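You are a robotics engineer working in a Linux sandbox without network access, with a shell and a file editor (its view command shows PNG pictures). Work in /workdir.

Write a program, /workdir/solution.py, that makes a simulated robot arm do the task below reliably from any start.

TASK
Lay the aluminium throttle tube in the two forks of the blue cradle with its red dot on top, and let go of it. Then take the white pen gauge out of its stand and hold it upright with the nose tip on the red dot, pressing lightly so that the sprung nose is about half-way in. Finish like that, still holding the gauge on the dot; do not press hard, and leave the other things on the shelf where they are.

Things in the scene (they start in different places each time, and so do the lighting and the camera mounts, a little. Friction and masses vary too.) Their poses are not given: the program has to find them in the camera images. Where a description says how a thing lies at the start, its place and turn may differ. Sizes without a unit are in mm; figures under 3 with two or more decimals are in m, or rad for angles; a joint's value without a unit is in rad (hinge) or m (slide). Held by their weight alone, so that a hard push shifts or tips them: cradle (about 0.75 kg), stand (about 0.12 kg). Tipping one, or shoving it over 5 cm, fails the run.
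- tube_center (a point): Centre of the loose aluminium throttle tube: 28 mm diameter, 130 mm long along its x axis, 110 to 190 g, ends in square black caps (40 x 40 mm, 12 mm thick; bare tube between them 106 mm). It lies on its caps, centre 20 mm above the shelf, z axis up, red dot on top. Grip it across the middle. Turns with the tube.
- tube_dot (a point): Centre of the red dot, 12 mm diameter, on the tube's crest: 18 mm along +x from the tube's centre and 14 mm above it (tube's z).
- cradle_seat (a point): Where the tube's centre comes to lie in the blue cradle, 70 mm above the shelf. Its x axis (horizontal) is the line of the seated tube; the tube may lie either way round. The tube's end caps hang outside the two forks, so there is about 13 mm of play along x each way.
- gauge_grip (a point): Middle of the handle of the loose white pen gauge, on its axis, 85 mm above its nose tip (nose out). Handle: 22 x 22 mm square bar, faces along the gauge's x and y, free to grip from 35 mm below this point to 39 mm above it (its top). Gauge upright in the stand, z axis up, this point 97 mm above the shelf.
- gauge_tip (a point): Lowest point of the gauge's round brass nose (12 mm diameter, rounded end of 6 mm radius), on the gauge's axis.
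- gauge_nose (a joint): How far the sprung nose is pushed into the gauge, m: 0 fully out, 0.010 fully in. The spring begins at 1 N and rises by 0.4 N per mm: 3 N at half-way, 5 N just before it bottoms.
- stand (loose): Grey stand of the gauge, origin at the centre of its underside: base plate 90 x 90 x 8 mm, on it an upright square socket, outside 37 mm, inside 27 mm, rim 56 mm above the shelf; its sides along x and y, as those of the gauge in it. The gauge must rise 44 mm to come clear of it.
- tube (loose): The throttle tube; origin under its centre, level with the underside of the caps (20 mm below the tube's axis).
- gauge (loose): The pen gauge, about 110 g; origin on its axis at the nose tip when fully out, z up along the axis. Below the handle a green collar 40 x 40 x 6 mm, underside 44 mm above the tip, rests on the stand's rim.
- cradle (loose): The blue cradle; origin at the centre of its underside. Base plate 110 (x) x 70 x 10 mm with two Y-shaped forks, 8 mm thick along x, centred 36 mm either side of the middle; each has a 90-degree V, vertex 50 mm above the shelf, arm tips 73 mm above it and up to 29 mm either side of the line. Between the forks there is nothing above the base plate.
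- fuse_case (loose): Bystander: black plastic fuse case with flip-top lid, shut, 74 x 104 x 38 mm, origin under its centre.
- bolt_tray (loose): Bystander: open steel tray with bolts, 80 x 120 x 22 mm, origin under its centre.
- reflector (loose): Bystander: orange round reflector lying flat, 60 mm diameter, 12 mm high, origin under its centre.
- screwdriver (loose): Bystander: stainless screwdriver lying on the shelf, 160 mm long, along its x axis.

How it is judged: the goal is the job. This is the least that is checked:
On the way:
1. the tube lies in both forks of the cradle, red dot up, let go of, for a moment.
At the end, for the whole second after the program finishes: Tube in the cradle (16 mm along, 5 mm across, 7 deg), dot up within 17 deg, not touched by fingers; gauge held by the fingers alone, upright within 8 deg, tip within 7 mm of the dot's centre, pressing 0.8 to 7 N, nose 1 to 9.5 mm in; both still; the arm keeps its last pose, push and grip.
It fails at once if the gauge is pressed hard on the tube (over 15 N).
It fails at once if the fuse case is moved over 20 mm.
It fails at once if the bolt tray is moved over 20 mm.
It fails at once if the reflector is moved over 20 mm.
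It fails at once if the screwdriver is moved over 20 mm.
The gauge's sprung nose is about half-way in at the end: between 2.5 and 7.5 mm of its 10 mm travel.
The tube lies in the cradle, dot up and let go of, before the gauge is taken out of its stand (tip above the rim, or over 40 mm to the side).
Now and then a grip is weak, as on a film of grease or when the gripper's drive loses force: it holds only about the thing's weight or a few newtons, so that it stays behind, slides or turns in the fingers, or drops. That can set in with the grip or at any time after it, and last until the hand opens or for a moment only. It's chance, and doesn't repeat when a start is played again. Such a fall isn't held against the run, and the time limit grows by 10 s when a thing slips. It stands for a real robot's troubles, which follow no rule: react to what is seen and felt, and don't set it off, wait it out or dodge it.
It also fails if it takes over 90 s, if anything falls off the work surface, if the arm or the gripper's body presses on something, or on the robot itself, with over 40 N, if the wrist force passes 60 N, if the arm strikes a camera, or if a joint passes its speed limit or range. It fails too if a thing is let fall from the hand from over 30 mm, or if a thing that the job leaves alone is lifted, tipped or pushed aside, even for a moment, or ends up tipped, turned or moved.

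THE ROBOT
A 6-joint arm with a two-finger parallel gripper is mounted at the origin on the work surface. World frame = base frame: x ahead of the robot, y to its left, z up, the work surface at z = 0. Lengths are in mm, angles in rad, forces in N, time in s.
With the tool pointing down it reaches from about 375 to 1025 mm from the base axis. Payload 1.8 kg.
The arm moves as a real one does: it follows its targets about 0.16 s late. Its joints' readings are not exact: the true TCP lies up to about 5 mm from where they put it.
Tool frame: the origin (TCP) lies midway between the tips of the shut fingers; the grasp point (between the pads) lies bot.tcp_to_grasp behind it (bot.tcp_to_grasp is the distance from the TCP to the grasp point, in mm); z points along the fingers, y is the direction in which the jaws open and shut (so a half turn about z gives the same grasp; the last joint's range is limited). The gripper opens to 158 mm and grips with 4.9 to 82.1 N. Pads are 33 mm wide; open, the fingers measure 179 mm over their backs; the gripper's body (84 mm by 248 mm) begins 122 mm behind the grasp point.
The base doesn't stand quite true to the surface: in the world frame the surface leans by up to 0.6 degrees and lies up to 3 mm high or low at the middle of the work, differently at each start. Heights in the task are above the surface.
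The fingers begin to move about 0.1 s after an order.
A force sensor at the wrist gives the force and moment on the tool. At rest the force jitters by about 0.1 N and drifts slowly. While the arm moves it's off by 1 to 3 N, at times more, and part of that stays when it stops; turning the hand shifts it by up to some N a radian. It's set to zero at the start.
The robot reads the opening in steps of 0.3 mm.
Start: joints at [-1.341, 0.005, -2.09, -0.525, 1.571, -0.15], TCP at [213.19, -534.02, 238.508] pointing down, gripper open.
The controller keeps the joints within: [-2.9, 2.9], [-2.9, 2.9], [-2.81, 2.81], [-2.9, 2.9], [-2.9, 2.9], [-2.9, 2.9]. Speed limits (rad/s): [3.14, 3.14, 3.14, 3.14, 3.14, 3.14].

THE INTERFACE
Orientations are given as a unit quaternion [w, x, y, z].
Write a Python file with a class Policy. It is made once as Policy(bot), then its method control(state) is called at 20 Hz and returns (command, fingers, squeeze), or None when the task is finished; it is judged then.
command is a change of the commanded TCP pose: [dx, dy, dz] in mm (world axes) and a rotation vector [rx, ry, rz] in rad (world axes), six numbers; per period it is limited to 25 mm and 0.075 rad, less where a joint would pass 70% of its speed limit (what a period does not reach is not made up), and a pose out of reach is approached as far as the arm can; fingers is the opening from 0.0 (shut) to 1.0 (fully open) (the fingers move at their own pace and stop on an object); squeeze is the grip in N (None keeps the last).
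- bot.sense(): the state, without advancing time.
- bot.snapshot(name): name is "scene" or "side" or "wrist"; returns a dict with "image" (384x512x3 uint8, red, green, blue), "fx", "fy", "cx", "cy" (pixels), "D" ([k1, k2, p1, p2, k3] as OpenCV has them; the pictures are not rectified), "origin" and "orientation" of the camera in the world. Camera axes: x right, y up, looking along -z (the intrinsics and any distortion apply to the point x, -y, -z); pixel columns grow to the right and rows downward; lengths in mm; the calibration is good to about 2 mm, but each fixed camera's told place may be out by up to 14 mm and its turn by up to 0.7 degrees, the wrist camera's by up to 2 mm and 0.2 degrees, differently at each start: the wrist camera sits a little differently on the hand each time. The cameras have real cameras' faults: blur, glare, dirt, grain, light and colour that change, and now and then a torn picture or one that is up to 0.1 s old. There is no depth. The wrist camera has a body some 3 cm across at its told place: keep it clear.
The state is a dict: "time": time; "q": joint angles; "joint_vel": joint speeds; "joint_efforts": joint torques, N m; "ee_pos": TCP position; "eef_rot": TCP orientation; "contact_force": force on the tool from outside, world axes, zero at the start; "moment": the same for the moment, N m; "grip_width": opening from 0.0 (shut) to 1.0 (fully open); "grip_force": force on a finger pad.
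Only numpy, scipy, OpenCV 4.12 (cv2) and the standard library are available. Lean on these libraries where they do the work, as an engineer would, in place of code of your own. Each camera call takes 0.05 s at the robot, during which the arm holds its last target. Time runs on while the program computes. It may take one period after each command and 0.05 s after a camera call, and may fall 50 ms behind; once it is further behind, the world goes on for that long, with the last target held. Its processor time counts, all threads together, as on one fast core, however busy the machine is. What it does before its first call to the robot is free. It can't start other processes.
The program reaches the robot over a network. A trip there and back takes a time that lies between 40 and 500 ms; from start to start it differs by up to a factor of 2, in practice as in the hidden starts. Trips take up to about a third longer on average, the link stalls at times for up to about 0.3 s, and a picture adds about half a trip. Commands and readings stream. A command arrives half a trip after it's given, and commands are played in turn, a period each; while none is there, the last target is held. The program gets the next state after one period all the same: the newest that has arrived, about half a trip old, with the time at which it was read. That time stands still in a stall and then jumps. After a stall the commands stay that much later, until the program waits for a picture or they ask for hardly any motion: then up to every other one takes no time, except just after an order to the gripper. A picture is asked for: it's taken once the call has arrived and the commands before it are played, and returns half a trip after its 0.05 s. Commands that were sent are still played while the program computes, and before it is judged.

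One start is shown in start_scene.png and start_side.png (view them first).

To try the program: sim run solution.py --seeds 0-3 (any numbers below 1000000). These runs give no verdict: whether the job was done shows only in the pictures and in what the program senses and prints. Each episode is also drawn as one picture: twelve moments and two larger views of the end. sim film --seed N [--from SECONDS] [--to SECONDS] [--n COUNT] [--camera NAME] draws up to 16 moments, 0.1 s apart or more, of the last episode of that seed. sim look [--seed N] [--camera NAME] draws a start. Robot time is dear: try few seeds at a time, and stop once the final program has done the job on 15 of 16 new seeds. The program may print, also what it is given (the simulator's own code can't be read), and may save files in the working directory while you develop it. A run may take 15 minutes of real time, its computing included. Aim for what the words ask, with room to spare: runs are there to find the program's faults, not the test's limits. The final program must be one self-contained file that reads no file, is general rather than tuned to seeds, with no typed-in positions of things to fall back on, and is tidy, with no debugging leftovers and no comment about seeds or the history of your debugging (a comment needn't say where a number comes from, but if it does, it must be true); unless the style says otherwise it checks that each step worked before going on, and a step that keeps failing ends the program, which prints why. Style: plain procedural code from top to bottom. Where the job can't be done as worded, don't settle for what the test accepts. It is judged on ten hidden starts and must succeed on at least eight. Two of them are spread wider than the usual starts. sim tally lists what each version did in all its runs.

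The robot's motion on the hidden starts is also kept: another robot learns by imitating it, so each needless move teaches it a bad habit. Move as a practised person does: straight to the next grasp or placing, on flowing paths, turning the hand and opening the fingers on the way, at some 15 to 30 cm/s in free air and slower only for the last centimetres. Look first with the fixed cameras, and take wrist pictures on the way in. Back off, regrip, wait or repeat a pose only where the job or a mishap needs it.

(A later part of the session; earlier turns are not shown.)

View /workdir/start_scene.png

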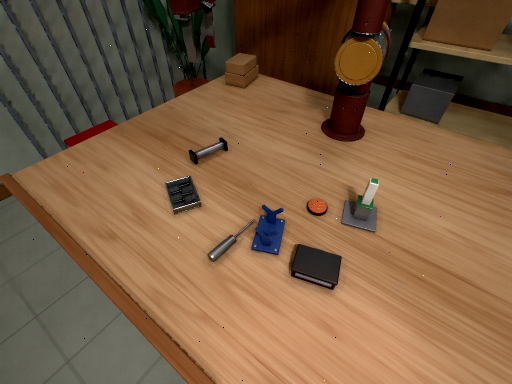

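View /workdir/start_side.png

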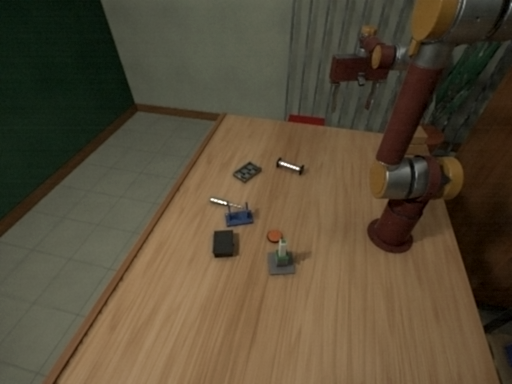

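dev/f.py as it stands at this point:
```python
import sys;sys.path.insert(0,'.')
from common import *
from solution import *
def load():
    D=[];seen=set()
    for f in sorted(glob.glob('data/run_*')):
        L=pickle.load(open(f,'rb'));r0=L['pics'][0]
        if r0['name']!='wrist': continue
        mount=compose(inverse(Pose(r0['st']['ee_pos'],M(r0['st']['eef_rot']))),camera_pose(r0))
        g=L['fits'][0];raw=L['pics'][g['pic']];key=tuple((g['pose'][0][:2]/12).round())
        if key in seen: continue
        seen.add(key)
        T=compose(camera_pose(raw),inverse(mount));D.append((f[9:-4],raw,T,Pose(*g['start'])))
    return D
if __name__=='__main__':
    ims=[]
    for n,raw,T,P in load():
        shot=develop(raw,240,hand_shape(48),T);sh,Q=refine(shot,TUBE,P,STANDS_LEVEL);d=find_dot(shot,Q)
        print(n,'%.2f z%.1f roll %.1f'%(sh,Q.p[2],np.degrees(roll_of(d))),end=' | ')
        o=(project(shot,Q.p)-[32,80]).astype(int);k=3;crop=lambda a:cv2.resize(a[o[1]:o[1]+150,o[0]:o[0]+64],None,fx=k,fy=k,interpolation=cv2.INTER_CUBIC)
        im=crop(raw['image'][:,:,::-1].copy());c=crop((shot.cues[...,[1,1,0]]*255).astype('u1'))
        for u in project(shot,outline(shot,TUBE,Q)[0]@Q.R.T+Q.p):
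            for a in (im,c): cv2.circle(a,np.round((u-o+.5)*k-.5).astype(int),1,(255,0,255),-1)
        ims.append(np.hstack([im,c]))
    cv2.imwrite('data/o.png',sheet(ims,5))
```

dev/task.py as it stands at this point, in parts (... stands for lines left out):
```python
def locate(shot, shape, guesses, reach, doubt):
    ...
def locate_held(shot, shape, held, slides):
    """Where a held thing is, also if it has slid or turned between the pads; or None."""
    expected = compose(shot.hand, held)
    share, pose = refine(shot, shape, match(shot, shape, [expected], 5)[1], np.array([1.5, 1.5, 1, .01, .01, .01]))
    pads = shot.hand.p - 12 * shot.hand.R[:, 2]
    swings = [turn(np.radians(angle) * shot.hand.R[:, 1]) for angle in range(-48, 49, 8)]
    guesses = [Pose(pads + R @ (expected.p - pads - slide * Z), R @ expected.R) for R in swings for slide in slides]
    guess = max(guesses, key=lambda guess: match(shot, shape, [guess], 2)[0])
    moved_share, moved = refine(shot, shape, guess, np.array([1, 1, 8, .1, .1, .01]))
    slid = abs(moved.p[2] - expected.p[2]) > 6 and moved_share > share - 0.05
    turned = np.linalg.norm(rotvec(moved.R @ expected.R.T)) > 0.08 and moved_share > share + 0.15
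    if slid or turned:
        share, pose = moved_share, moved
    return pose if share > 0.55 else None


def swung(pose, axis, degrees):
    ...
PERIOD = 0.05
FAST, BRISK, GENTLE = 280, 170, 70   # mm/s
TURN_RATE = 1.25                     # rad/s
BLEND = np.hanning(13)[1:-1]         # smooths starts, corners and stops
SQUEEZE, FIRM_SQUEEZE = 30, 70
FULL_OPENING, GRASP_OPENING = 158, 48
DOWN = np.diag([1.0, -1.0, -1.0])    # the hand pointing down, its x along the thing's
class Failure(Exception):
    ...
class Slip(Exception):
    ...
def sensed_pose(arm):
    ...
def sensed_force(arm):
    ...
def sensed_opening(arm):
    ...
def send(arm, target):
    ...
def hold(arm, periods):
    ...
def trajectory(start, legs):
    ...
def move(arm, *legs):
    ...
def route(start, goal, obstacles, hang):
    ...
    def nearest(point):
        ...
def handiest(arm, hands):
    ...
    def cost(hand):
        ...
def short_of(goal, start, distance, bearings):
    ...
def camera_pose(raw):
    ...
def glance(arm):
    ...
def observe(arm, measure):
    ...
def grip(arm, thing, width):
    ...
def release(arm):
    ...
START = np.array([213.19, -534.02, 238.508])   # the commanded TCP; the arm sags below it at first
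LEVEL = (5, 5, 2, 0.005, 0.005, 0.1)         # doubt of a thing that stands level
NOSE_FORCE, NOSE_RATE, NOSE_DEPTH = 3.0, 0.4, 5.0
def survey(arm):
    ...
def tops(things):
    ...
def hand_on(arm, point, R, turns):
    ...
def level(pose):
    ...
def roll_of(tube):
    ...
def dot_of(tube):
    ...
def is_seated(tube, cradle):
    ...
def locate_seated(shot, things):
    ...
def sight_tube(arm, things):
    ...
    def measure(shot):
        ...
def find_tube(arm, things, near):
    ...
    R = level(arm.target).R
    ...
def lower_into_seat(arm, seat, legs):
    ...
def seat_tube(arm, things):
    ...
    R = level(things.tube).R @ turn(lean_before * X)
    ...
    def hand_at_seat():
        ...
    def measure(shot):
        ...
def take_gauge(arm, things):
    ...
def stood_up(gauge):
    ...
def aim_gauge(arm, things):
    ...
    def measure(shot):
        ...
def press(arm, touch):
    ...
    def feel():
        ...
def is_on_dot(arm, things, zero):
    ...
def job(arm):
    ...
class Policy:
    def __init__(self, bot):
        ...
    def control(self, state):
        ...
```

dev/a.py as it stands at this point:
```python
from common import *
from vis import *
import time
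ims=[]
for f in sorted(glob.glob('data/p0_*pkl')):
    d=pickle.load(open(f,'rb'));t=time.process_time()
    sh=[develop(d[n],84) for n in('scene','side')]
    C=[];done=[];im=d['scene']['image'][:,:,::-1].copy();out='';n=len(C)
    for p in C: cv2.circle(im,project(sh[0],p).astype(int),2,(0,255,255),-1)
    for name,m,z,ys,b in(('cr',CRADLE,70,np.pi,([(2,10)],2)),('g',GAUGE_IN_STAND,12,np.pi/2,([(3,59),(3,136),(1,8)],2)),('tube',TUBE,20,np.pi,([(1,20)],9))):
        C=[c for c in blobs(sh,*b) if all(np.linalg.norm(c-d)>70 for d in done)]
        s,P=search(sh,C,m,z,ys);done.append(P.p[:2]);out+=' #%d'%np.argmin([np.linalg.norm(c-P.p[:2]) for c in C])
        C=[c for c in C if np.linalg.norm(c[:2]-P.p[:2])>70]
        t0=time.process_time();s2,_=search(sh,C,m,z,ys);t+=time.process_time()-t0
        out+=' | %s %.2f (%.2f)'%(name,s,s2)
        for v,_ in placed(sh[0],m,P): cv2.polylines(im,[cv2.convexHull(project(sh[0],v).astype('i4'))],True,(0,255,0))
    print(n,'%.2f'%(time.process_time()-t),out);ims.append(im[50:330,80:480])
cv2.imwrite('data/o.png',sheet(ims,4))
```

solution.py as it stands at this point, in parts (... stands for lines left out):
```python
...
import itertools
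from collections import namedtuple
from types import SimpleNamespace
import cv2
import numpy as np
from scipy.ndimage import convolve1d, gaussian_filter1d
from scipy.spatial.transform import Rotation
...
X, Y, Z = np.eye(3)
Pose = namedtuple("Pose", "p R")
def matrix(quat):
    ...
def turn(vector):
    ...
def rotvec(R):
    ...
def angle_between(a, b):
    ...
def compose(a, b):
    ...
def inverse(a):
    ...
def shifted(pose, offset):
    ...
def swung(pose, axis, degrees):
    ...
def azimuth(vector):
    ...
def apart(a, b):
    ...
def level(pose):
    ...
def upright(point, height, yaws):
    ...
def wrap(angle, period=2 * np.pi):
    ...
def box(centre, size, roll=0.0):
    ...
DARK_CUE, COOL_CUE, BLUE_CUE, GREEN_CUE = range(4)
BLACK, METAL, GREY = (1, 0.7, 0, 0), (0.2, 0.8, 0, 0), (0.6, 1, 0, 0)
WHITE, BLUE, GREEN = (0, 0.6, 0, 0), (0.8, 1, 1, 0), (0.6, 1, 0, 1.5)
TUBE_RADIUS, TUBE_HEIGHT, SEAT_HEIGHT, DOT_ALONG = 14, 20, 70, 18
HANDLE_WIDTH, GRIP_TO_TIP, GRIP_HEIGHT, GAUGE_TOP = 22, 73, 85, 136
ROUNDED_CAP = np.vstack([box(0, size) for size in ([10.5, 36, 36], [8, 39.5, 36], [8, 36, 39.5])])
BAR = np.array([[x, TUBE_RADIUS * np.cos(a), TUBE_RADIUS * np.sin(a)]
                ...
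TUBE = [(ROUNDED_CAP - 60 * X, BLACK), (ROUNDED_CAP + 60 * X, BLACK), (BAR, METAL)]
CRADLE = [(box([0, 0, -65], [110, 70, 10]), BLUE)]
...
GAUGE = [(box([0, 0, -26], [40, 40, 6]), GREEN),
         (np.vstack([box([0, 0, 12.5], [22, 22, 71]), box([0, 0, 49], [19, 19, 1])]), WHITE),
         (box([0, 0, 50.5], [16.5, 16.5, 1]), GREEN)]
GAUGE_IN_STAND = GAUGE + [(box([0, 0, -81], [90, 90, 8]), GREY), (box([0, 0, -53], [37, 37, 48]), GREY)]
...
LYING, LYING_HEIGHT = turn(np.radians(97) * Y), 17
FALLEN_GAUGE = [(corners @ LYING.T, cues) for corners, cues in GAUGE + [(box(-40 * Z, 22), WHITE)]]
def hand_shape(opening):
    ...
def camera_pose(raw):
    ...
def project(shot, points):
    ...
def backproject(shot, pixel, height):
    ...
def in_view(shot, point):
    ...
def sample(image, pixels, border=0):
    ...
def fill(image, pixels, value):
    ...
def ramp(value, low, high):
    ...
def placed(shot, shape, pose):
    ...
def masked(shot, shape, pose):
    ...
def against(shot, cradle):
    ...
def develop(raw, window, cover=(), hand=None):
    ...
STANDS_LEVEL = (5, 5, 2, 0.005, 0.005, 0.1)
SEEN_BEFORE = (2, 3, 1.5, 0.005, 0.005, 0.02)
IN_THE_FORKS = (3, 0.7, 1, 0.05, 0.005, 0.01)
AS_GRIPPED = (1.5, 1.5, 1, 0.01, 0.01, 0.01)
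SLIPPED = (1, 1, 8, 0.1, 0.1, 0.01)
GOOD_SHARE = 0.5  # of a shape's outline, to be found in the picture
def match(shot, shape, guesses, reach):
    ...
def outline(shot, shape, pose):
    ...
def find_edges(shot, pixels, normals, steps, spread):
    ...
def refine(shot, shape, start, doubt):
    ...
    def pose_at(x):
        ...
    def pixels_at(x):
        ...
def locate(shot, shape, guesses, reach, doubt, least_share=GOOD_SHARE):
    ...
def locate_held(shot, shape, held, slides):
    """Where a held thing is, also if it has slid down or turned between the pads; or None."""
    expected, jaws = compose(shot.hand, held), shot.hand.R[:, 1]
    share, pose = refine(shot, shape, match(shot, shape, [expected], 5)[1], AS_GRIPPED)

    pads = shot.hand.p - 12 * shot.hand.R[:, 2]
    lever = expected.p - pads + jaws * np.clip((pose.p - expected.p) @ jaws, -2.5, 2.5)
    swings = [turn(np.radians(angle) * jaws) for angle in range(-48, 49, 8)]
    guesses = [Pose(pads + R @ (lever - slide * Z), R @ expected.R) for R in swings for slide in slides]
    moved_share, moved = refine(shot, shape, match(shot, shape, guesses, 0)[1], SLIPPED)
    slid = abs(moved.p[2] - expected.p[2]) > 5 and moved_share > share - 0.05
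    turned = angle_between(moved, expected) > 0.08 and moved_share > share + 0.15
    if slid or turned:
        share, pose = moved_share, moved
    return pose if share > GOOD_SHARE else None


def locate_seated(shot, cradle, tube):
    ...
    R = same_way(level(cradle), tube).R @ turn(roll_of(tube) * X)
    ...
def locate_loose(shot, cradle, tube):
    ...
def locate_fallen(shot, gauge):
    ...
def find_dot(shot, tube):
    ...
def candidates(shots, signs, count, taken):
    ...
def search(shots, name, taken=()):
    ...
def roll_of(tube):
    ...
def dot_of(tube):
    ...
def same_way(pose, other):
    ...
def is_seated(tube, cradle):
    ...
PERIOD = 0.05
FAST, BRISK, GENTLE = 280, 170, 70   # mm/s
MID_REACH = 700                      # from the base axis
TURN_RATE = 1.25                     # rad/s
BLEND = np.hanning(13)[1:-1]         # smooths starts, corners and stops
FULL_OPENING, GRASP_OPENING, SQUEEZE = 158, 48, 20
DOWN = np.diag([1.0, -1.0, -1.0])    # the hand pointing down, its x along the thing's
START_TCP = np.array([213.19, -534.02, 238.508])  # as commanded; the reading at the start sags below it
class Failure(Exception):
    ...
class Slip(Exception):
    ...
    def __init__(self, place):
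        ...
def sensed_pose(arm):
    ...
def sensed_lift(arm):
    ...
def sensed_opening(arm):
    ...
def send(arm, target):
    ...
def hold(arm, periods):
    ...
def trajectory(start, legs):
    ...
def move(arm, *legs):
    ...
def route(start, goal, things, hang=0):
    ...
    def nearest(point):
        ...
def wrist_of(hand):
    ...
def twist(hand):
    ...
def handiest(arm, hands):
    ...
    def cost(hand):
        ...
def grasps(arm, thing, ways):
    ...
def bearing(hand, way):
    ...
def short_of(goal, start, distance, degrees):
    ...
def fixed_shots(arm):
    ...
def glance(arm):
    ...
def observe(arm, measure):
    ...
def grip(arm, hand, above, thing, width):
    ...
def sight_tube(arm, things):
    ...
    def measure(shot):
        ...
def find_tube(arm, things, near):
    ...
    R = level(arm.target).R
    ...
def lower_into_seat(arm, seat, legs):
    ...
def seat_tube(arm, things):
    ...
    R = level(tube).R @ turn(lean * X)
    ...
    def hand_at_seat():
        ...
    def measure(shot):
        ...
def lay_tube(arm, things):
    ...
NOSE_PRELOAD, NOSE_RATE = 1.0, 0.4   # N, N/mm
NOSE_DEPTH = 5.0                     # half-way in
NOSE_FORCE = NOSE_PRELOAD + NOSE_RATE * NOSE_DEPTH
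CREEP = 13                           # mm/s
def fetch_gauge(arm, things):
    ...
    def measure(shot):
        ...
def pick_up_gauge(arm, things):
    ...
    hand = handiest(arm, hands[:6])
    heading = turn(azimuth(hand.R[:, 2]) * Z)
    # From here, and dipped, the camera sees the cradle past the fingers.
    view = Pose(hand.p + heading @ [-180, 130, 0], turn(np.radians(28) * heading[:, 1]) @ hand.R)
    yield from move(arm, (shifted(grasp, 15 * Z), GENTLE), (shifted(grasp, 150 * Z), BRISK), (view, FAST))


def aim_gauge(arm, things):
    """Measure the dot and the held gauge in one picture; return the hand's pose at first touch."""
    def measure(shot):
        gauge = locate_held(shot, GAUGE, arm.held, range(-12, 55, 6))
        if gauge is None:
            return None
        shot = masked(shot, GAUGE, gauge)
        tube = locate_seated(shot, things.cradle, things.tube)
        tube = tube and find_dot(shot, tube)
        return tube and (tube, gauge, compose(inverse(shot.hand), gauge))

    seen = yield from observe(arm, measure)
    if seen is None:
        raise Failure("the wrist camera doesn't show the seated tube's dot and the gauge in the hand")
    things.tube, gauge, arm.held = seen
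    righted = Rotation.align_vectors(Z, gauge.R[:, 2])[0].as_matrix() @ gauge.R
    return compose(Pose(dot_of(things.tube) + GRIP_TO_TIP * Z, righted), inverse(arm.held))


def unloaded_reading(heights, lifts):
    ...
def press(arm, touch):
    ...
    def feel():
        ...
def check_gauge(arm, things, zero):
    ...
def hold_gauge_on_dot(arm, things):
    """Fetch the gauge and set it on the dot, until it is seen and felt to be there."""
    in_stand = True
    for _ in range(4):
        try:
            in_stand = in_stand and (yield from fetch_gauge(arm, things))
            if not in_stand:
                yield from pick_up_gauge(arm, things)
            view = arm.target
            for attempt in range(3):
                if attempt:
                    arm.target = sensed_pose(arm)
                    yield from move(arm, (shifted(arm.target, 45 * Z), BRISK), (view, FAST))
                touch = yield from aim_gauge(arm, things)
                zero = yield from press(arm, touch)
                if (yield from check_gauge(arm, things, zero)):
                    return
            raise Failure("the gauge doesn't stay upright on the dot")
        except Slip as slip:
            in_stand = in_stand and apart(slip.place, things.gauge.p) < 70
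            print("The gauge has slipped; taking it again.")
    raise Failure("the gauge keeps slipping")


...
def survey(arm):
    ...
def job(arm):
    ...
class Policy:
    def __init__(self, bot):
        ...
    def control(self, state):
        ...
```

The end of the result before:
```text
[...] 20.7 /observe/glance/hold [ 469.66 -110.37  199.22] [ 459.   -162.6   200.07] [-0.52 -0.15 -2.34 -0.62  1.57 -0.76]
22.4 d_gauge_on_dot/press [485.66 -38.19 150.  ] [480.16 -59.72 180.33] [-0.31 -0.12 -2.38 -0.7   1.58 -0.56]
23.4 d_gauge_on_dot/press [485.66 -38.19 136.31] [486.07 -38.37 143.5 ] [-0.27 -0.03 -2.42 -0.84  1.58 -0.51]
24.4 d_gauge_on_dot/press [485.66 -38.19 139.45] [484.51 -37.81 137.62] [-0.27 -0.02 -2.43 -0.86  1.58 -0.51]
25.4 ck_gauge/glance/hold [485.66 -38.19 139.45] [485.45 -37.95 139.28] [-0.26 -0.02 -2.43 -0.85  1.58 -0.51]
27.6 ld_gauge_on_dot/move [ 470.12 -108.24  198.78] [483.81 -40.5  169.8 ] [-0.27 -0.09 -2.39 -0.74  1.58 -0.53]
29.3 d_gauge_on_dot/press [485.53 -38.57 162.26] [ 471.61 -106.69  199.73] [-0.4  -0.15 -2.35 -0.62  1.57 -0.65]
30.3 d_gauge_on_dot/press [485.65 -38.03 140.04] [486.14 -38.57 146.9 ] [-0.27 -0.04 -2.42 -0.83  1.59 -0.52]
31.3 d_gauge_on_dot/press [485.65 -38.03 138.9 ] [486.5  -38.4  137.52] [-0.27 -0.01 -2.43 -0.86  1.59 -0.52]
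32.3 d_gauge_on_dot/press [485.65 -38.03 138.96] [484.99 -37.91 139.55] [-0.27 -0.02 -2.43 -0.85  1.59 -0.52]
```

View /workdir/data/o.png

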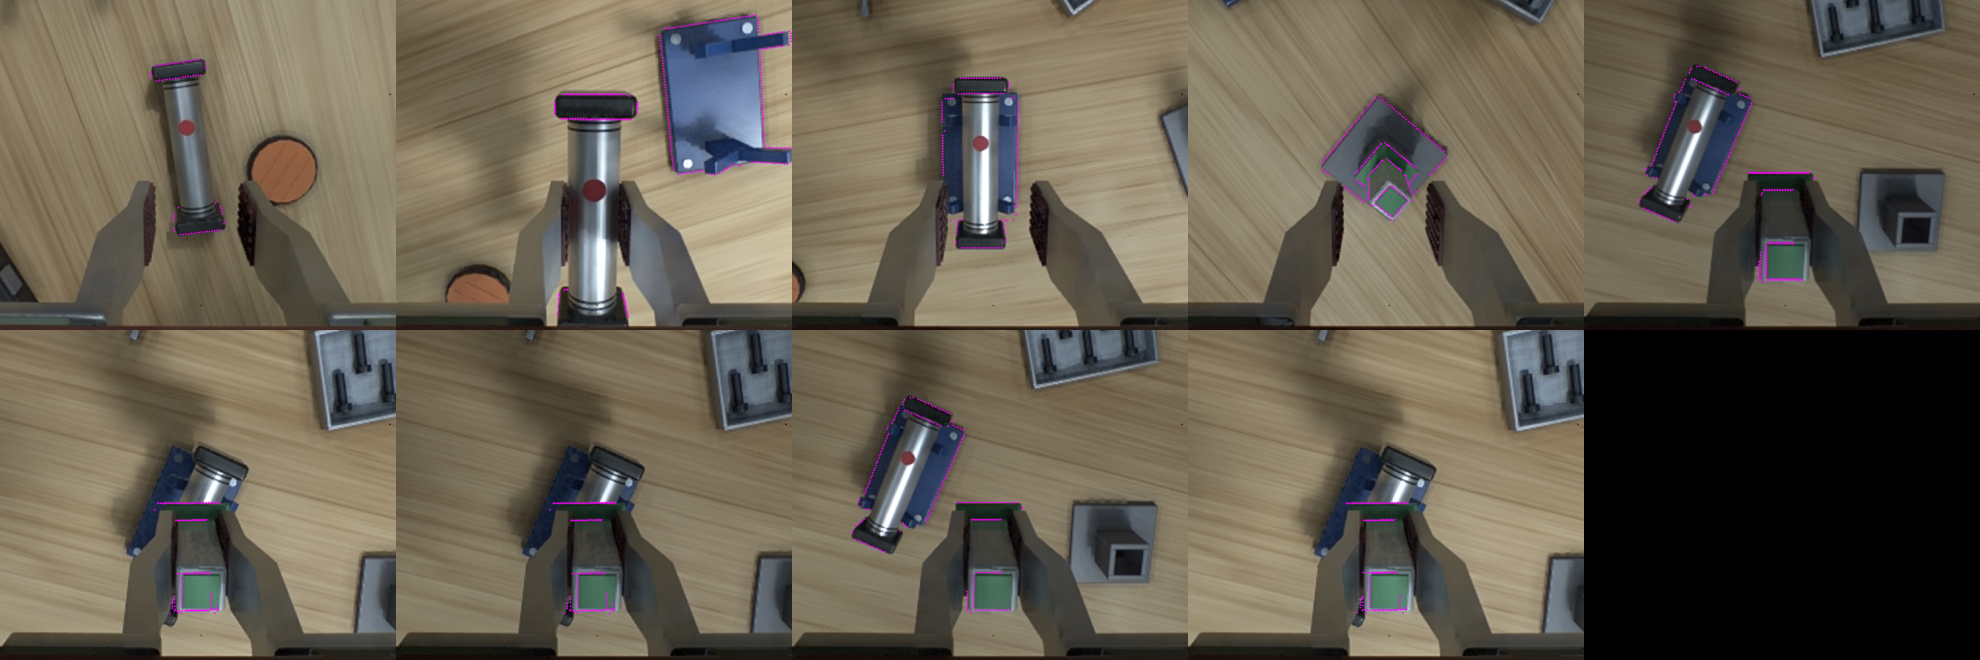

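```bash
cd /workdir/dev && cat > m.py <<'E'
from f import *
import os,solution as S
np.set_printoptions(precision=1,suppress=True)
fs=sorted(glob.glob('data/run_*'),key=os.path.getmtime)
def cases():
  for f in fs:
    L=pickle.load(open(f,'rb'));r0=L['pics'][0]
    if r0['name']!='wrist' or not any(s['where'].endswith('press') for s in L['st']): continue
    G=[g for g in L['fits'] if g['name']=='STAND']
    if G[0]['pose'][0][2]<50 or any(g['name']=='FALLEN' for g in L['fits']): continue
    mount=compose(inverse(Pose(r0['st']['ee_pos'],M(r0['st']['eef_rot']))),camera_pose(r0))
    P=[s for s in L['st'] if s['where'].endswith('press')]
    ia=max(i for i,p in enumerate(L['pics']) if p['st']['time']<P[0]['time']+.3);ic=ia+1
    if ic>=len(L['pics']): continue
    sh=lambda i:develop(L['pics'][i],240,hand_shape(22),compose(camera_pose(L['pics'][i]),inverse(mount)))
    a,c=sh(ia),sh(ic)
    held=Pose(np.array([0,0,-12.]),DOWN)
    T=Pose(*[g for g in L['fits'] if g['name']=='TUBE' and g['pic']==ia][-1]['pose'])
    yield f[9:-4],L,a,c,held,T,P
if __name__=='__main__':
  for n,L,a,c,held,T,P in cases():
    R=[];_r=S.refine
    def rf(*x):
        r=_r(*x);R.append(r);return r
    S.refine=rf;g=S.locate_held(a,GAUGE,held,range(-12,55,6));S.refine=_r
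    hp=lambda s,p:compose(inverse(s.hand),Pose(p.p-73*p.R[:,2],p.R)).p-[0,0,61]
    print(n,'aim',*['%.2f %s'%(r[0],hp(a,r[1])) for r in R],'used',int(g is R[1][1]),'| force z %.1f'%(c.hand.p[2]+5-(T.p[2]+14)-61),end=' ')
    h=compose(inverse(a.hand),R[0][1]);e=compose(c.hand,h)
    for reach in(5,0):
        s,p=refine(c,GAUGE,match(c,GAUGE,[e],reach)[1],AS_GRIPPED);print('| %.2f'%s,hp(c,p)-hp(a,R[0][1]),end=' ')
    print()
E
python3 m.py
```

```text
Traceback (most recent call last):
  File "/workdir/dev/m.py", line 21, in <module>
    for n,L,a,c,held,T,P in cases():
                            ~~~~~^^
  File "/workdir/dev/m.py", line 18, in cases
    T=Pose(*[g for g in L['fits'] if g['name']=='TUBE' and g['pic']==ia][-1]['pose'])
            ~~~~~~~~~~~~~~~~~~~~~~~~~~~~~~~~~~~~~~~~~~~~~~~~~~~~~~~~~~~~^^^^
IndexError: list index out of range
```

```bash
cd /workdir/dev && sed -i "s/and g\['pic'\]==ia\]/and g['pic']<=ia]/; s/<P\[0\]\['time'\]+.3/<=P[0]['time']+.05/" m.py && python3 m.py
```

```text
12292 aim 0.17 [-0.9 -4.9  0. ] 0.30 [ 61.8  -9.1 -16.6] used 0 | force z 59.5 | 1.00 [ 0.9  5.  -0. ] | 1.00 [0.9 4.3 0. ] 
12287 aim 0.12 [ 4.7 -4.7  0. ] 0.19 [ 57.    4.3 -22.9] used 0 | force z 60.5 | 1.00 [-5.2  5.4  0.5] | 0.55 [-4.1  0.1 -0.3] 
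12291 aim 0.14 [ 6.5 -6.9  0.1] 0.28 [66.6 -3.9  0.3] used 0 | force z 61.1 | 1.00 [-7.1  6.3 -0.1] | 0.39 [-5.8  0.1 -0.8] 
12290 aim 0.17 [ 5.7 -4.8  0.1] 0.81 [-4.2 -2.2 71.3] used 1 | force z 57.7 | 1.00 [-6.9  5.9 -0.1] | 0.11 [-0.2  0.3 -0. ] 
14438 aim 0.13 [-5.1 -4.1 -0.1] 0.31 [ 58.7  -2.  -19.7] used 0 | force z 58.7 | 1.00 [4.5 3.4 0.4] | 1.00 [4.1 2.9 1. ] 
14998 aim 0.08 [ 4.9 -3.3 -0. ] 0.71 [-5.5 -1.7 64.8] used 1 | force z 59.9 | 1.00 [-4.8  3.8 -0.1] | 1.00 [-4.4  3.2 -0.8] 
14230 aim 0.11 [ 4.2 -4.8 -0. ] 0.34 [ 65.2   9.9 -10.5] used 0 | force z 58.7 | 0.87 [-5.2  6.   0. ] | 0.49 [-4.9 -0.  -0.6] 
14527 aim 0.24 [7.  5.3 0.2] 0.64 [-6.5  0.7 56.9] used 1 | force z 61.9 | 0.99 [-7.9 -3.9 -0.1] | 0.99 [-7.5 -3.1 -0.8] 
23117 aim 0.16 [-0.8 -4.8  0. ] 0.31 [ 62.   -9.  -16.7] used 0 | force z 59.6 | 1.00 [0.8 4.9 0.1] | 1.00 [0.8 4.2 0. ] 
23118 aim 0.16 [ 6.9 -6.6  0.2] 0.25 [ 55.2 -13.8 -22.4] used 0 | force z 61.3 | 1.00 [-5.3  6.  -0.3] | 0.48 [-5.  -0.2 -0.9] 
25470 aim 0.13 [ 5.  -4.9  0. ] 0.87 [-4.2 -2.3 71.7] used 1 | force z 58.0 | 1.00 [-6.6  5.9 -0. ] | 0.15 [-2.6  0.5 -0.4] 
25468 aim 0.19 [-2.9 -4.4  0. ] 0.31 [ 60.7 -13.  -19.4] used 0 | force z 57.9 | 0.99 [2.3 5.7 0. ] | 0.55 [ 1.8 -0.   0.4] 
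25466 aim 0.18 [-2.5 -3.8 -0.2] 0.28 [ 62.2   3.1 -18.6] used 0 | force z 63.3 | 0.96 [2.6 4.9 0.2] | 0.61 [1.9 0.1 0.7] 
25467 aim 0.91 [-0.8  1.7  0.2] 0.91 [-0.3  1.9 -0.4] used 0 | force z 69.6 | 0.99 [-0.2  0.   0.3] | 1.00 [-0.1  0.   0.2] 
27005 aim 0.18 [5.9 5.2 0. ] 0.64 [-3.8  1.9 59.3] used 1 | force z 59.9 | 0.99 [-5.6 -4.5 -0.1] | 0.95 [-5.3 -3.2 -0.7] 
31294 aim 0.09 [ 4.5  7.8 -0.1] 0.23 [ 55.5  12.  -25.4] used 0 | force z 58.1 | 0.54 [-5.4 -4.2  0.4] | 0.41 [-4.4 -0.2 -0.4] 
31299 aim 0.01 [ 4.6 -4.5 -0. ] 0.26 [68.3 -1.  -5.7] used 0 | force z 58.5 | 1.00 [-3.6  5.2  0.1] | 0.67 [-3.3  0.3 -0.4] 
31298 aim 0.11 [ 4.4 -5.7 -0. ] 0.87 [-3.7 -2.5 71.2] used 1 | force z 57.8 | 0.74 [-3.9  5.3  0.6] | 0.34 [-3.   0.5 -0. ] 
1158 aim 0.06 [ 5.2 -3.2  0. ] 0.26 [ 60.2 -18.6 -27.4] used 0 | force z 59.9 | 1.00 [-5.4  2.9  0. ] | 1.00 [-4.9  2.1 -0.6] 
1418 aim 0.19 [4.5 3.1 0.2] 0.19 [58.   3.9 -3.5] used 0 | force z 57.1 | 1.00 [-4.5 -2.6  0.2] | 1.00 [-4.1 -2.2 -0.5] 
1820 aim 0.15 [-0.5 -4.5 -0.1] 0.29 [ 61.1  -8.  -15.8] used 0 | force z 59.9 | 1.00 [-0.6  4.9  0.3] | 1.00 [-0.6  4.2  0.3] 
1269 aim 0.11 [ 1.5 -4.3 -0. ] 0.30 [ 63.5  -5.5 -14.4] used 0 | force z 58.9 | 1.00 [-1.2  4.7  0.3] | 1.00 [-1.   4.2  0. ] 
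11254 aim 0.02 [ 5.  -4.7  0. ] 0.23 [ 57.5  -4.6 -20.3] used 0 | force z 55.8 | 1.00 [-4.2  5.6 -0. ] | 0.54 [-3.9  0.  -0.7] 
11255 aim 0.14 [ 4.8  4.2 -0.1] 0.27 [ 55.2   6.1 -20.4] used 0 | force z 61.3 | 1.00 [-6.8 -4.9 -0.3] | 0.48 [-6.5  0.3 -1. ] 
1980 aim 0.13 [-3.2  4.2 -0. ] 0.29 [ 59.3  -1.3 -16.5] used 0 | force z 60.3 | 1.00 [ 2.3 -3.9  0.2] | 0.96 [ 1.9 -2.7  0.7] 
11342 aim 0.14 [5.6 5.3 0.1] 0.13 [ 57.   -0.  -21.9] used 0 | force z 58.7 | 1.00 [-8.7 -2.7 -0.5] | 0.29 [-2.6 -2.  -0.3]
```

```bash
cd /workdir/dev && python3 - <<'E'
s=open('m.py').read()
import re
s=re.sub(r"    ia=max\(.*\n","    N=lambda i:{g['name'] for g in L['fits'] if g['pic']==i}\n    ic=[i for i in range(len(L['pics'])) if N(i)=={'GAUGE'} and N(i-1)>={'GAUGE','TUBE'}]\n    if not ic: continue\n    ic=ic[0];ia=ic-1\n",s)
open('m.py','w').write(s)
E
python3 m.py
```

```text
12292 aim 1.00 [-0.   0.2  0.1] 1.00 [ 0.1  0.  -0. ] used 0 | force z -0.4 | 0.96 [ 0.2 -0.3  0.1] | 0.96 [ 0.1 -0.2  0.1] 
12287 aim 0.99 [-0.5  1.2  0.6] 1.00 [-1.1  0.6  2.4] used 0 | force z 3.4 | 0.94 [-0.2 -0.6  0.3] | 0.94 [-0.1  0.1  0.3] 
12291 aim 1.00 [-1.  -0.   0.4] 1.00 [-1.3 -0.4 -0.2] used 0 | force z 1.0 | 0.99 [-0.7 -0.   0.2] | 0.99 [-0.7  0.1  0.2] 
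12290 aim 1.00 [-1.6  1.3  0.3] 1.00 [-1.4  1.4 -1.7] used 0 | force z -2.1 | 0.97 [-0.3  0.1  0.1] | 0.97 [-0.3  0.2  0.1] 
14438 aim 1.00 [-0.7 -0.9  0.5] 1.00 [-1.  -1.   1.2] used 0 | force z -0.9 | 0.97 [-0.6  0.2  0.3] | 0.97 [-0.6  0.4  0.2] 
14998 aim 1.00 [-0.   0.3  0.1] 1.00 [0.1 0.5 0.1] used 0 | force z -1.0 | 1.00 [ 0.2 -0.1  0.1] | 1.00 [0.3 0.  0. ] 
14230 aim 0.88 [-1.   1.5  0.1] 0.86 [-0.7  1.8 -1.3] used 0 | force z -3.0 | 0.99 [0.3 0.2 0.1] | 0.99 [0.3 0.2 0.1] 
14527 aim 0.97 [-1.2  1.1  0.3] 0.97 [-1.2  1.  -0.7] used 0 | force z 2.3 | 0.99 [-0.3 -0.3  0.1] | 0.99 [-0.4 -0.   0.2] 
23117 aim 1.00 [-0.1  0.1  0.1] 1.00 [ 0.1 -0.1  0.1] used 0 | force z -0.3 | 0.97 [ 0.2 -0.2  0.1] | 0.97 [ 0.1 -0.2  0.1] 
23118 aim 1.00 [ 1.3 -0.1  0. ] 1.00 [ 1.2 -0.2  2.9] used 0 | force z 2.2 | 1.00 [-0.2  0.1  0.1] | 1.00 [-0.2  0.2  0.1] 
25470 aim 1.00 [-1.8  1.3  0.3] 1.00 [-1.6  1.1 -2.1] used 0 | force z -1.2 | 0.96 [-0.3 -0.1  0.1] | 0.96 [-0.3  0.1  0.1] 
25468 aim 0.97 [-0.7  1.6  0.1] 0.99 [-0.5  1.  -0.8] used 0 | force z -2.9 | 0.99 [-0.  -0.3  0.1] | 0.99 [-0.1 -0.2  0.1] 
25466 aim 0.97 [-0.   1.1  0.3] 0.96 [-0.8  0.5  1.6] used 0 | force z 1.8 | 0.99 [-0.4 -0.1  0.2] | 0.99 [-0.4 -0.1  0.2] 
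25467 aim 0.99 [-1.   1.6  0.2] 0.99 [-0.6  1.7 -0.7] used 0 | force z -2.7 | 0.82 [-0.3  0.   0.1] | 0.83 [-0.4  0.1  0.2] 
27005 aim 0.99 [0.1 0.7 0.2] 1.00 [0.1 0.3 0.8] used 0 | force z 1.2 | 1.00 [-0.  -0.1  0.2] | 1.00 [-0.  -0.   0.2] 
31294 aim 1.00 [-0.8 -1.5  0.5] 1.00 [-1.  -1.9  1.2] used 0 | force z 4.6 | 1.00 [-0.1  0.2  0.2] | 1.00 [-0.1  0.2  0.2] 
31299 aim 0.99 [0.9 1.  0.1] 0.99 [0.5 0.4 2.6] used 0 | force z 0.9 | 0.94 [-0.4 -0.8  0.1] | 0.95 [-0.3 -0.5  0.2] 
31298 aim 0.77 [ 0.4 -0.   0.7] 0.99 [-2.  -0.1  4.8] used 0 | force z 5.4 | 0.97 [-1.1 -0.4  0.5] | 0.97 [-1.  -0.2  0.4] 
1158 aim 1.00 [-0.3 -0.5  0.2] 1.00 [-0.2 -0.5  0.9] used 0 | force z 2.3 | 1.00 [-0.2 -0.3  0.2] | 0.99 [-0.1 -0.1  0.2] 
1418 aim 1.00 [0.  0.6 0.2] 1.00 [-0.2  0.4  1.1] used 0 | force z -3.4 | 1.00 [-0.1  0.   0.1] | 1.00 [-0.1  0.   0.1] 
1820 aim 1.00 [-1.2  0.5  0.4] 1.00 [-1.4  0.1 -0.3] used 0 | force z 1.4 | 1.00 [ 0.3 -0.1  0.2] | 0.99 [0.3 0.  0.2] 
1269 aim 1.00 [0.3 0.4 0.3] 1.00 [-0.2  0.2  2.4] used 0 | force z 1.0 | 1.00 [-0.2 -0.4  0.2] | 1.00 [-0.1 -0.2  0.2] 
11254 aim 1.00 [0.7 1.1 0.1] 0.99 [0.9 1.2 2. ] used 0 | force z 0.7 | 0.99 [ 0.4 -0.1  0.1] | 0.99 [0.4 0.  0.1] 
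11255 aim 1.00 [-2.2 -0.9  0.1] 0.99 [-1.3 -1.1 -5. ] used 1 | force z 1.1 | 0.97 [ 0.1 -0.1  0.2] | 0.99 [0.1 0.1 0.2] 
1980 aim 1.00 [-1.   0.1  0.3] 1.00 [-1.2 -0.2 -0.2] used 0 | force z -1.2 | 1.00 [-0.7 -0.4  0.1] | 1.00 [-0.7 -0.   0.2] 
11342 aim 0.98 [-3.5  2.6  0.2] 1.00 [-2.1  2.6 -6.8] used 1 | force z -1.0 | 0.89 [-0.1 -0.1  0.1] | 0.89 [-0.1 -0.1  0.1]
```

```bash
cd /workdir && python3 - <<'E'
s=open('solution.py').read()
def rep(a,b):
    global s
    assert s.count(a)==1,a
    s=s.replace(a,b)
rep('''    """Where a held thing is, also if it has slid down or turned between the pads; or None."""
''','''    """Where a held thing is, also if it has slid or turned between the pads; or None.

    `slides` are the drops to try. It can have risen only if there are negative ones.
    """
''')
rep('''    slid = abs(moved.p[2] - expected.p[2]) > 5 and moved_share > share - 0.05
''','''    drop = expected.p[2] - moved.p[2]
    slid = (abs(drop) if min(slides) < 0 else drop) > 5 and moved_share > share - 0.05
''')
rep("def aim_gauge(arm, things):","def aim_gauge(arm, things, has_pressed):")
rep("arm.held, range(-12, 55, 6))","arm.held, range(-12 if has_pressed else 0, 55, 6))")
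rep("aim_gauge(arm, things)\n","aim_gauge(arm, things, has_pressed=attempt > 0)\n")
open('solution.py','w').write(s)
E
awk 'length>110{print FNR": "length}' solution.py; sim run solution.py --seeds 109,112-114
```

```text
seed 109: ran (27.76 s, 1.37 s of it while the program computed)
  peaks (forces smoothed over 0.04 s; joint_speed as a share of its limit): {'wrist_N': 19.01, 'joint_speed': 0.55}
  printed:
    Gauge 0.7 mm from the dot, 0.1 deg from upright, pressing 3.0 N; dot 4 deg from the top.
    Done.
seed 112: ran (33.28 s, 1.69 s of it while the program computed)
  peaks (forces smoothed over 0.04 s; joint_speed as a share of its limit): {'wrist_N': 18.7, 'joint_speed': 0.52}
  printed:
    The tube has slipped; taking it again.
    Gauge 0.3 mm from the dot, 0.1 deg from upright, pressing 3.2 N; dot 1 deg from the top.
    Done.
seed 113: ran (28.67 s, 1.37 s of it while the program computed)
  peaks (forces smoothed over 0.04 s; joint_speed as a share of its limit): {'wrist_N': 16.45, 'joint_speed': 0.47}
  printed:
    Gauge 1.6 mm from the dot, 0.4 deg from upright, pressing 2.6 N; dot 1 deg from the top.
    Done.
seed 114: ran (26.58 s, 1.43 s of it while the program computed)
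  peaks (forces smoothed over 0.04 s; joint_speed as a share of its limit): {'wrist_N': 12.86, 'joint_speed': 0.58}
  printed:
    Gauge 1.3 mm from the dot, 0.2 deg from upright, pressing 3.1 N; dot 1 deg from the top.
    Done.
seed 109 drawn, picture: /workdir/pics/film_88_109.png
seed 112 drawn, picture: /workdir/pics/film_88_112.png
seed 113 drawn, picture: /workdir/pics/film_88_113.png
seed 114 drawn, picture: /workdir/pics/film_88_114.png
4 run
```

```bash
cd /workdir && sim run solution.py --seeds 115-118
```

View /workdir/pics/film_88_112.png

```text
seed 115: ran (25.34 s, 0.98 s of it while the program computed)
  peaks (forces smoothed over 0.04 s; joint_speed as a share of its limit): {'wrist_N': 12.93, 'joint_speed': 0.49}
  printed:
    Gauge 0.3 mm from the dot, 0.2 deg from upright, pressing 3.1 N; dot 1 deg from the top.
    Done.
seed 116: ran (26.74 s, 1.22 s of it while the program computed)
  peaks (forces smoothed over 0.04 s; joint_speed as a share of its limit): {'wrist_N': 20.61, 'joint_speed': 0.54}
  printed:
    Gauge 0.2 mm from the dot, 0.0 deg from upright, pressing 3.0 N; dot 0 deg from the top.
    Done.
seed 117: ran (24.86 s, 1.08 s of it while the program computed)
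  peaks (forces smoothed over 0.04 s; joint_speed as a share of its limit): {'wrist_N': 11.08, 'joint_speed': 0.22}
  printed:
    Gauge 0.4 mm from the dot, 0.0 deg from upright, pressing 3.3 N; dot 2 deg from the top.
    Done.
seed 118: ran (25.08 s, 1.23 s of it while the program computed)
  peaks (forces smoothed over 0.04 s; joint_speed as a share of its limit): {'wrist_N': 14.95, 'joint_speed': 0.38}
  printed:
    Gauge 0.7 mm from the dot, 0.2 deg from upright, pressing 2.8 N; dot 2 deg from the top.
    Done.
seed 115 drawn, picture: /workdir/pics/film_92_115.png
seed 116 drawn, picture: /workdir/pics/film_92_116.png
seed 117 drawn, picture: /workdir/pics/film_92_117.png
seed 118 drawn, picture: /workdir/pics/film_92_118.png
4 run
```

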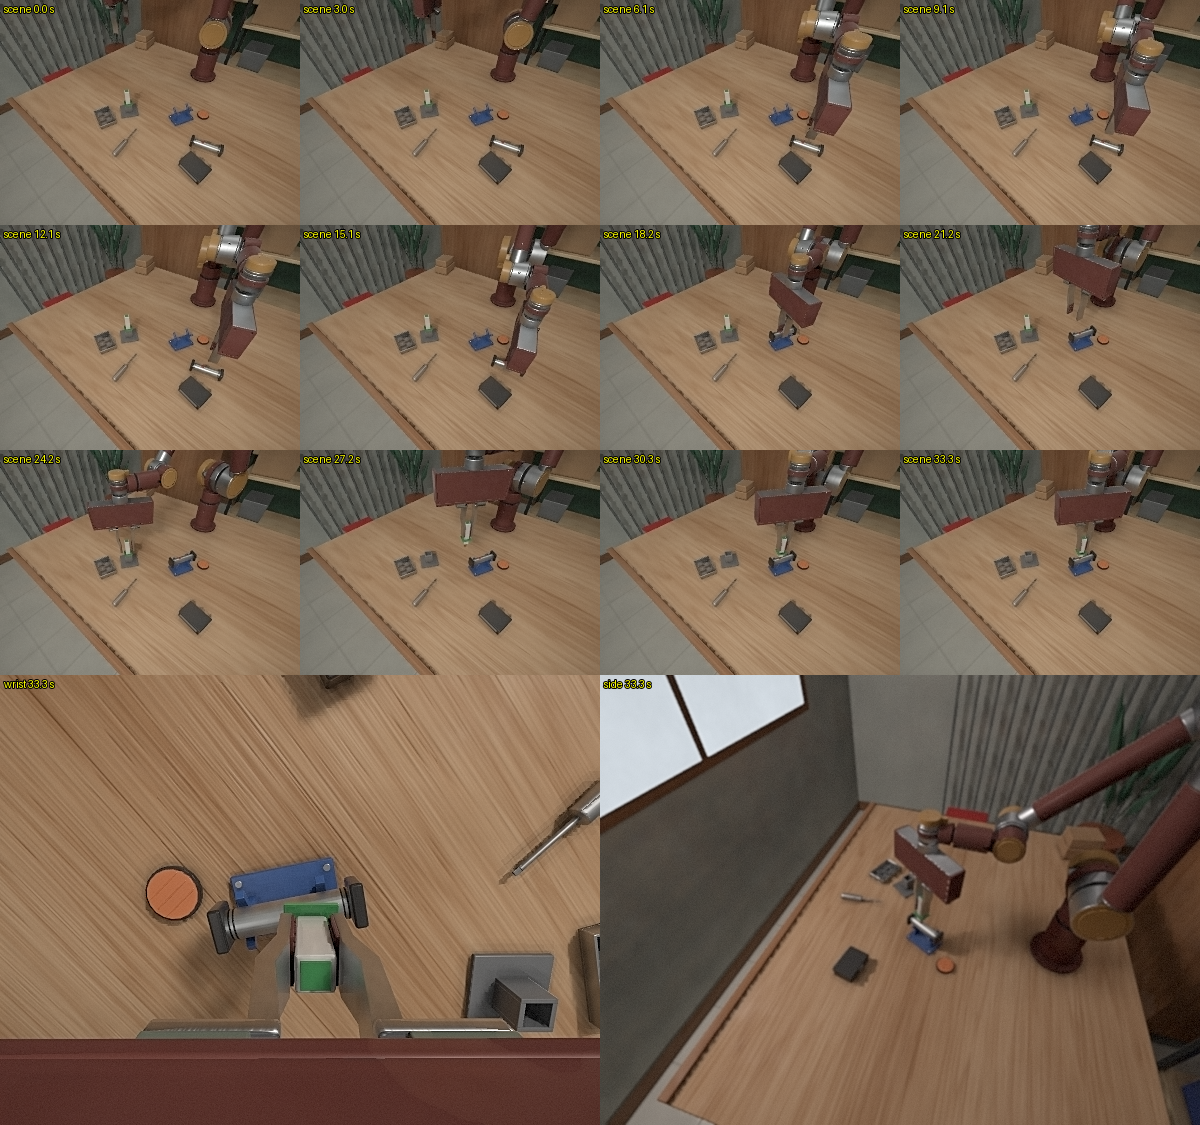

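```bash
cd /workdir && sim run solution.py --seeds 119-123 | grep -v drawn
```

```text
seed 119: ran (28.97 s, 1.07 s of it while the program computed)
  peaks (forces smoothed over 0.04 s; joint_speed as a share of its limit): {'wrist_N': 3.95, 'joint_speed': 0.38}
  printed:
    Gauge 1.2 mm from the dot, 0.4 deg from upright, pressing 3.1 N; dot 1 deg from the top.
    Done.
seed 120: ran (27.17 s, 1.6 s of it while the program computed)
  peaks (forces smoothed over 0.04 s; joint_speed as a share of its limit): {'wrist_N': 11.74, 'joint_speed': 0.22}
  printed:
    Gauge 0.5 mm from the dot, 0.2 deg from upright, pressing 3.0 N; dot 3 deg from the top.
    Done.
seed 121: ran (29.22 s, 1.38 s of it while the program computed)
  peaks (forces smoothed over 0.04 s; joint_speed as a share of its limit): {'wrist_N': 13.24, 'joint_speed': 0.35}
  printed:
    Gauge 0.6 mm from the dot, 0.0 deg from upright, pressing 3.2 N; dot 0 deg from the top.
    Done.
seed 122: ran (29.46 s, 1.42 s of it while the program computed)
  peaks (forces smoothed over 0.04 s; joint_speed as a share of its limit): {'wrist_N': 13.5, 'joint_speed': 0.5}
  printed:
    Gauge 0.7 mm from the dot, 0.2 deg from upright, pressing 3.2 N; dot 1 deg from the top.
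    Done.
seed 123: ran (26.7 s, 0.98 s of it while the program computed)
  peaks (forces smoothed over 0.04 s; joint_speed as a share of its limit): {'wrist_N': 14.83, 'joint_speed': 0.25}
  printed:
    Gauge 0.4 mm from the dot, 0.1 deg from upright, pressing 2.9 N; dot 3 deg from the top.
    Done.
5 run
```

```bash
cd /workdir && sim run solution.py --seeds 124-127 | grep -v drawn; sim tally | tail -8; python3 - <<'E'
import glob,cv2,numpy as np
ims=[]
for s in range(112,128):
    f=sorted(glob.glob(f'pics/film_*_{s}.png'))[-1];im=cv2.imread(f)
    a=cv2.resize(im[775:1035,170:450],(300,280));b=cv2.resize(im[480:640,940:1160],(385,280))
    t=np.hstack([a,b]);cv2.putText(t,str(s),(5,20),0,.7,(0,255,255),2);ims.append(cv2.resize(t,None,fx=.72,fy=.72))
cv2.imwrite('data/o.png',np.vstack([np.hstack(ims[i:i+4]) for i in range(0,16,4)]))
E
```

View /workdir/data/o.png

```text
seed 124: ran (29.23 s, 1.26 s of it while the program computed)
  peaks (forces smoothed over 0.04 s; joint_speed as a share of its limit): {'wrist_N': 9.09, 'joint_speed': 0.28}
  printed:
    Gauge 0.5 mm from the dot, 0.3 deg from upright, pressing 2.8 N; dot 3 deg from the top.
    Done.
seed 125: ran (26.66 s, 1.26 s of it while the program computed)
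  peaks (forces smoothed over 0.04 s; joint_speed as a share of its limit): {'wrist_N': 19.27, 'joint_speed': 0.32}
  printed:
    Gauge 0.2 mm from the dot, 0.0 deg from upright, pressing 2.8 N; dot 4 deg from the top.
    Done.
seed 126: ran (28.22 s, 1.34 s of it while the program computed)
  peaks (forces smoothed over 0.04 s; joint_speed as a share of its limit): {'wrist_N': 15.24, 'joint_speed': 0.46}
  printed:
    Gauge 0.1 mm from the dot, 0.0 deg from upright, pressing 3.2 N; dot 2 deg from the top.
    Done.
seed 127: ran (28.46 s, 1.24 s of it while the program computed)
  peaks (forces smoothed over 0.04 s; joint_speed as a share of its limit): {'wrist_N': 21.54, 'joint_speed': 0.54}
  printed:
    Gauge 1.3 mm from the dot, 0.2 deg from upright, pressing 2.9 N; dot 0 deg from the top.
    Done.
4 run
version 13, dev/inj.py: 2 runs, on seeds 23-24; peak wrist force 20 N, highest fall 60 mm, largest shift of a thing to be left alone 0 mm
version 14, dev/inj.py: 3 runs, on seeds 17,23,25; peak wrist force 18 N, highest fall 116 mm, largest shift of a thing to be left alone 0 mm
version 15, dev/inj.py: 3 runs, on seeds 23,25-26; peak wrist force 18 N, highest fall 110 mm, largest shift of a thing to be left alone 0 mm
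version 16, dev/inj.py: 3 runs, on seeds 23,26-27; peak wrist force 61 N, highest fall 120 mm, largest shift of a thing to be left alone 26 mm
version 17, dev/inj.py: 4 runs, on seeds 23,26-28; peak wrist force 20 N, highest fall 121 mm, largest shift of a thing to be left alone 0 mm
version 18, solution.py: 12 runs, on seeds 100-111; peak wrist force 26 N, highest fall 0 mm, largest shift of a thing to be left alone 0 mm
version 19, dev/try.py: 2 runs, on seeds 102,109; peak wrist force 20 N, highest fall 0 mm, largest shift of a thing to be left alone 0 mm
version 20, solution.py as it stands: 17 runs, on seeds 109,112-127; peak wrist force 22 N, highest fall 0 mm, largest shift of a thing to be left alone 0 mm
```

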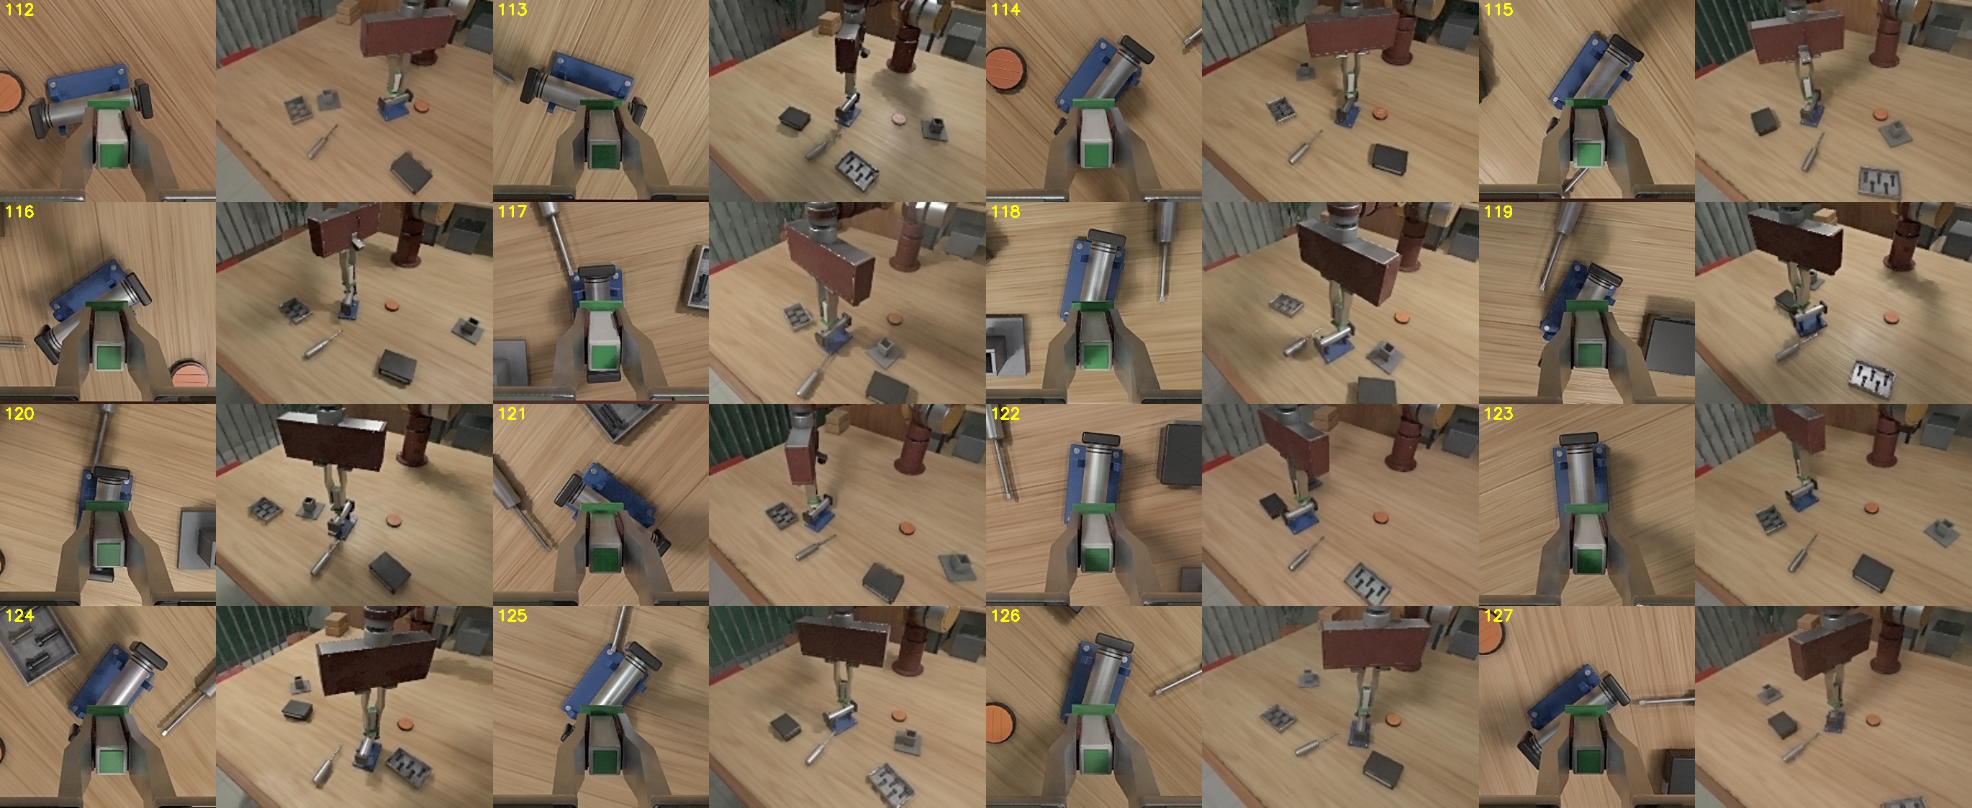

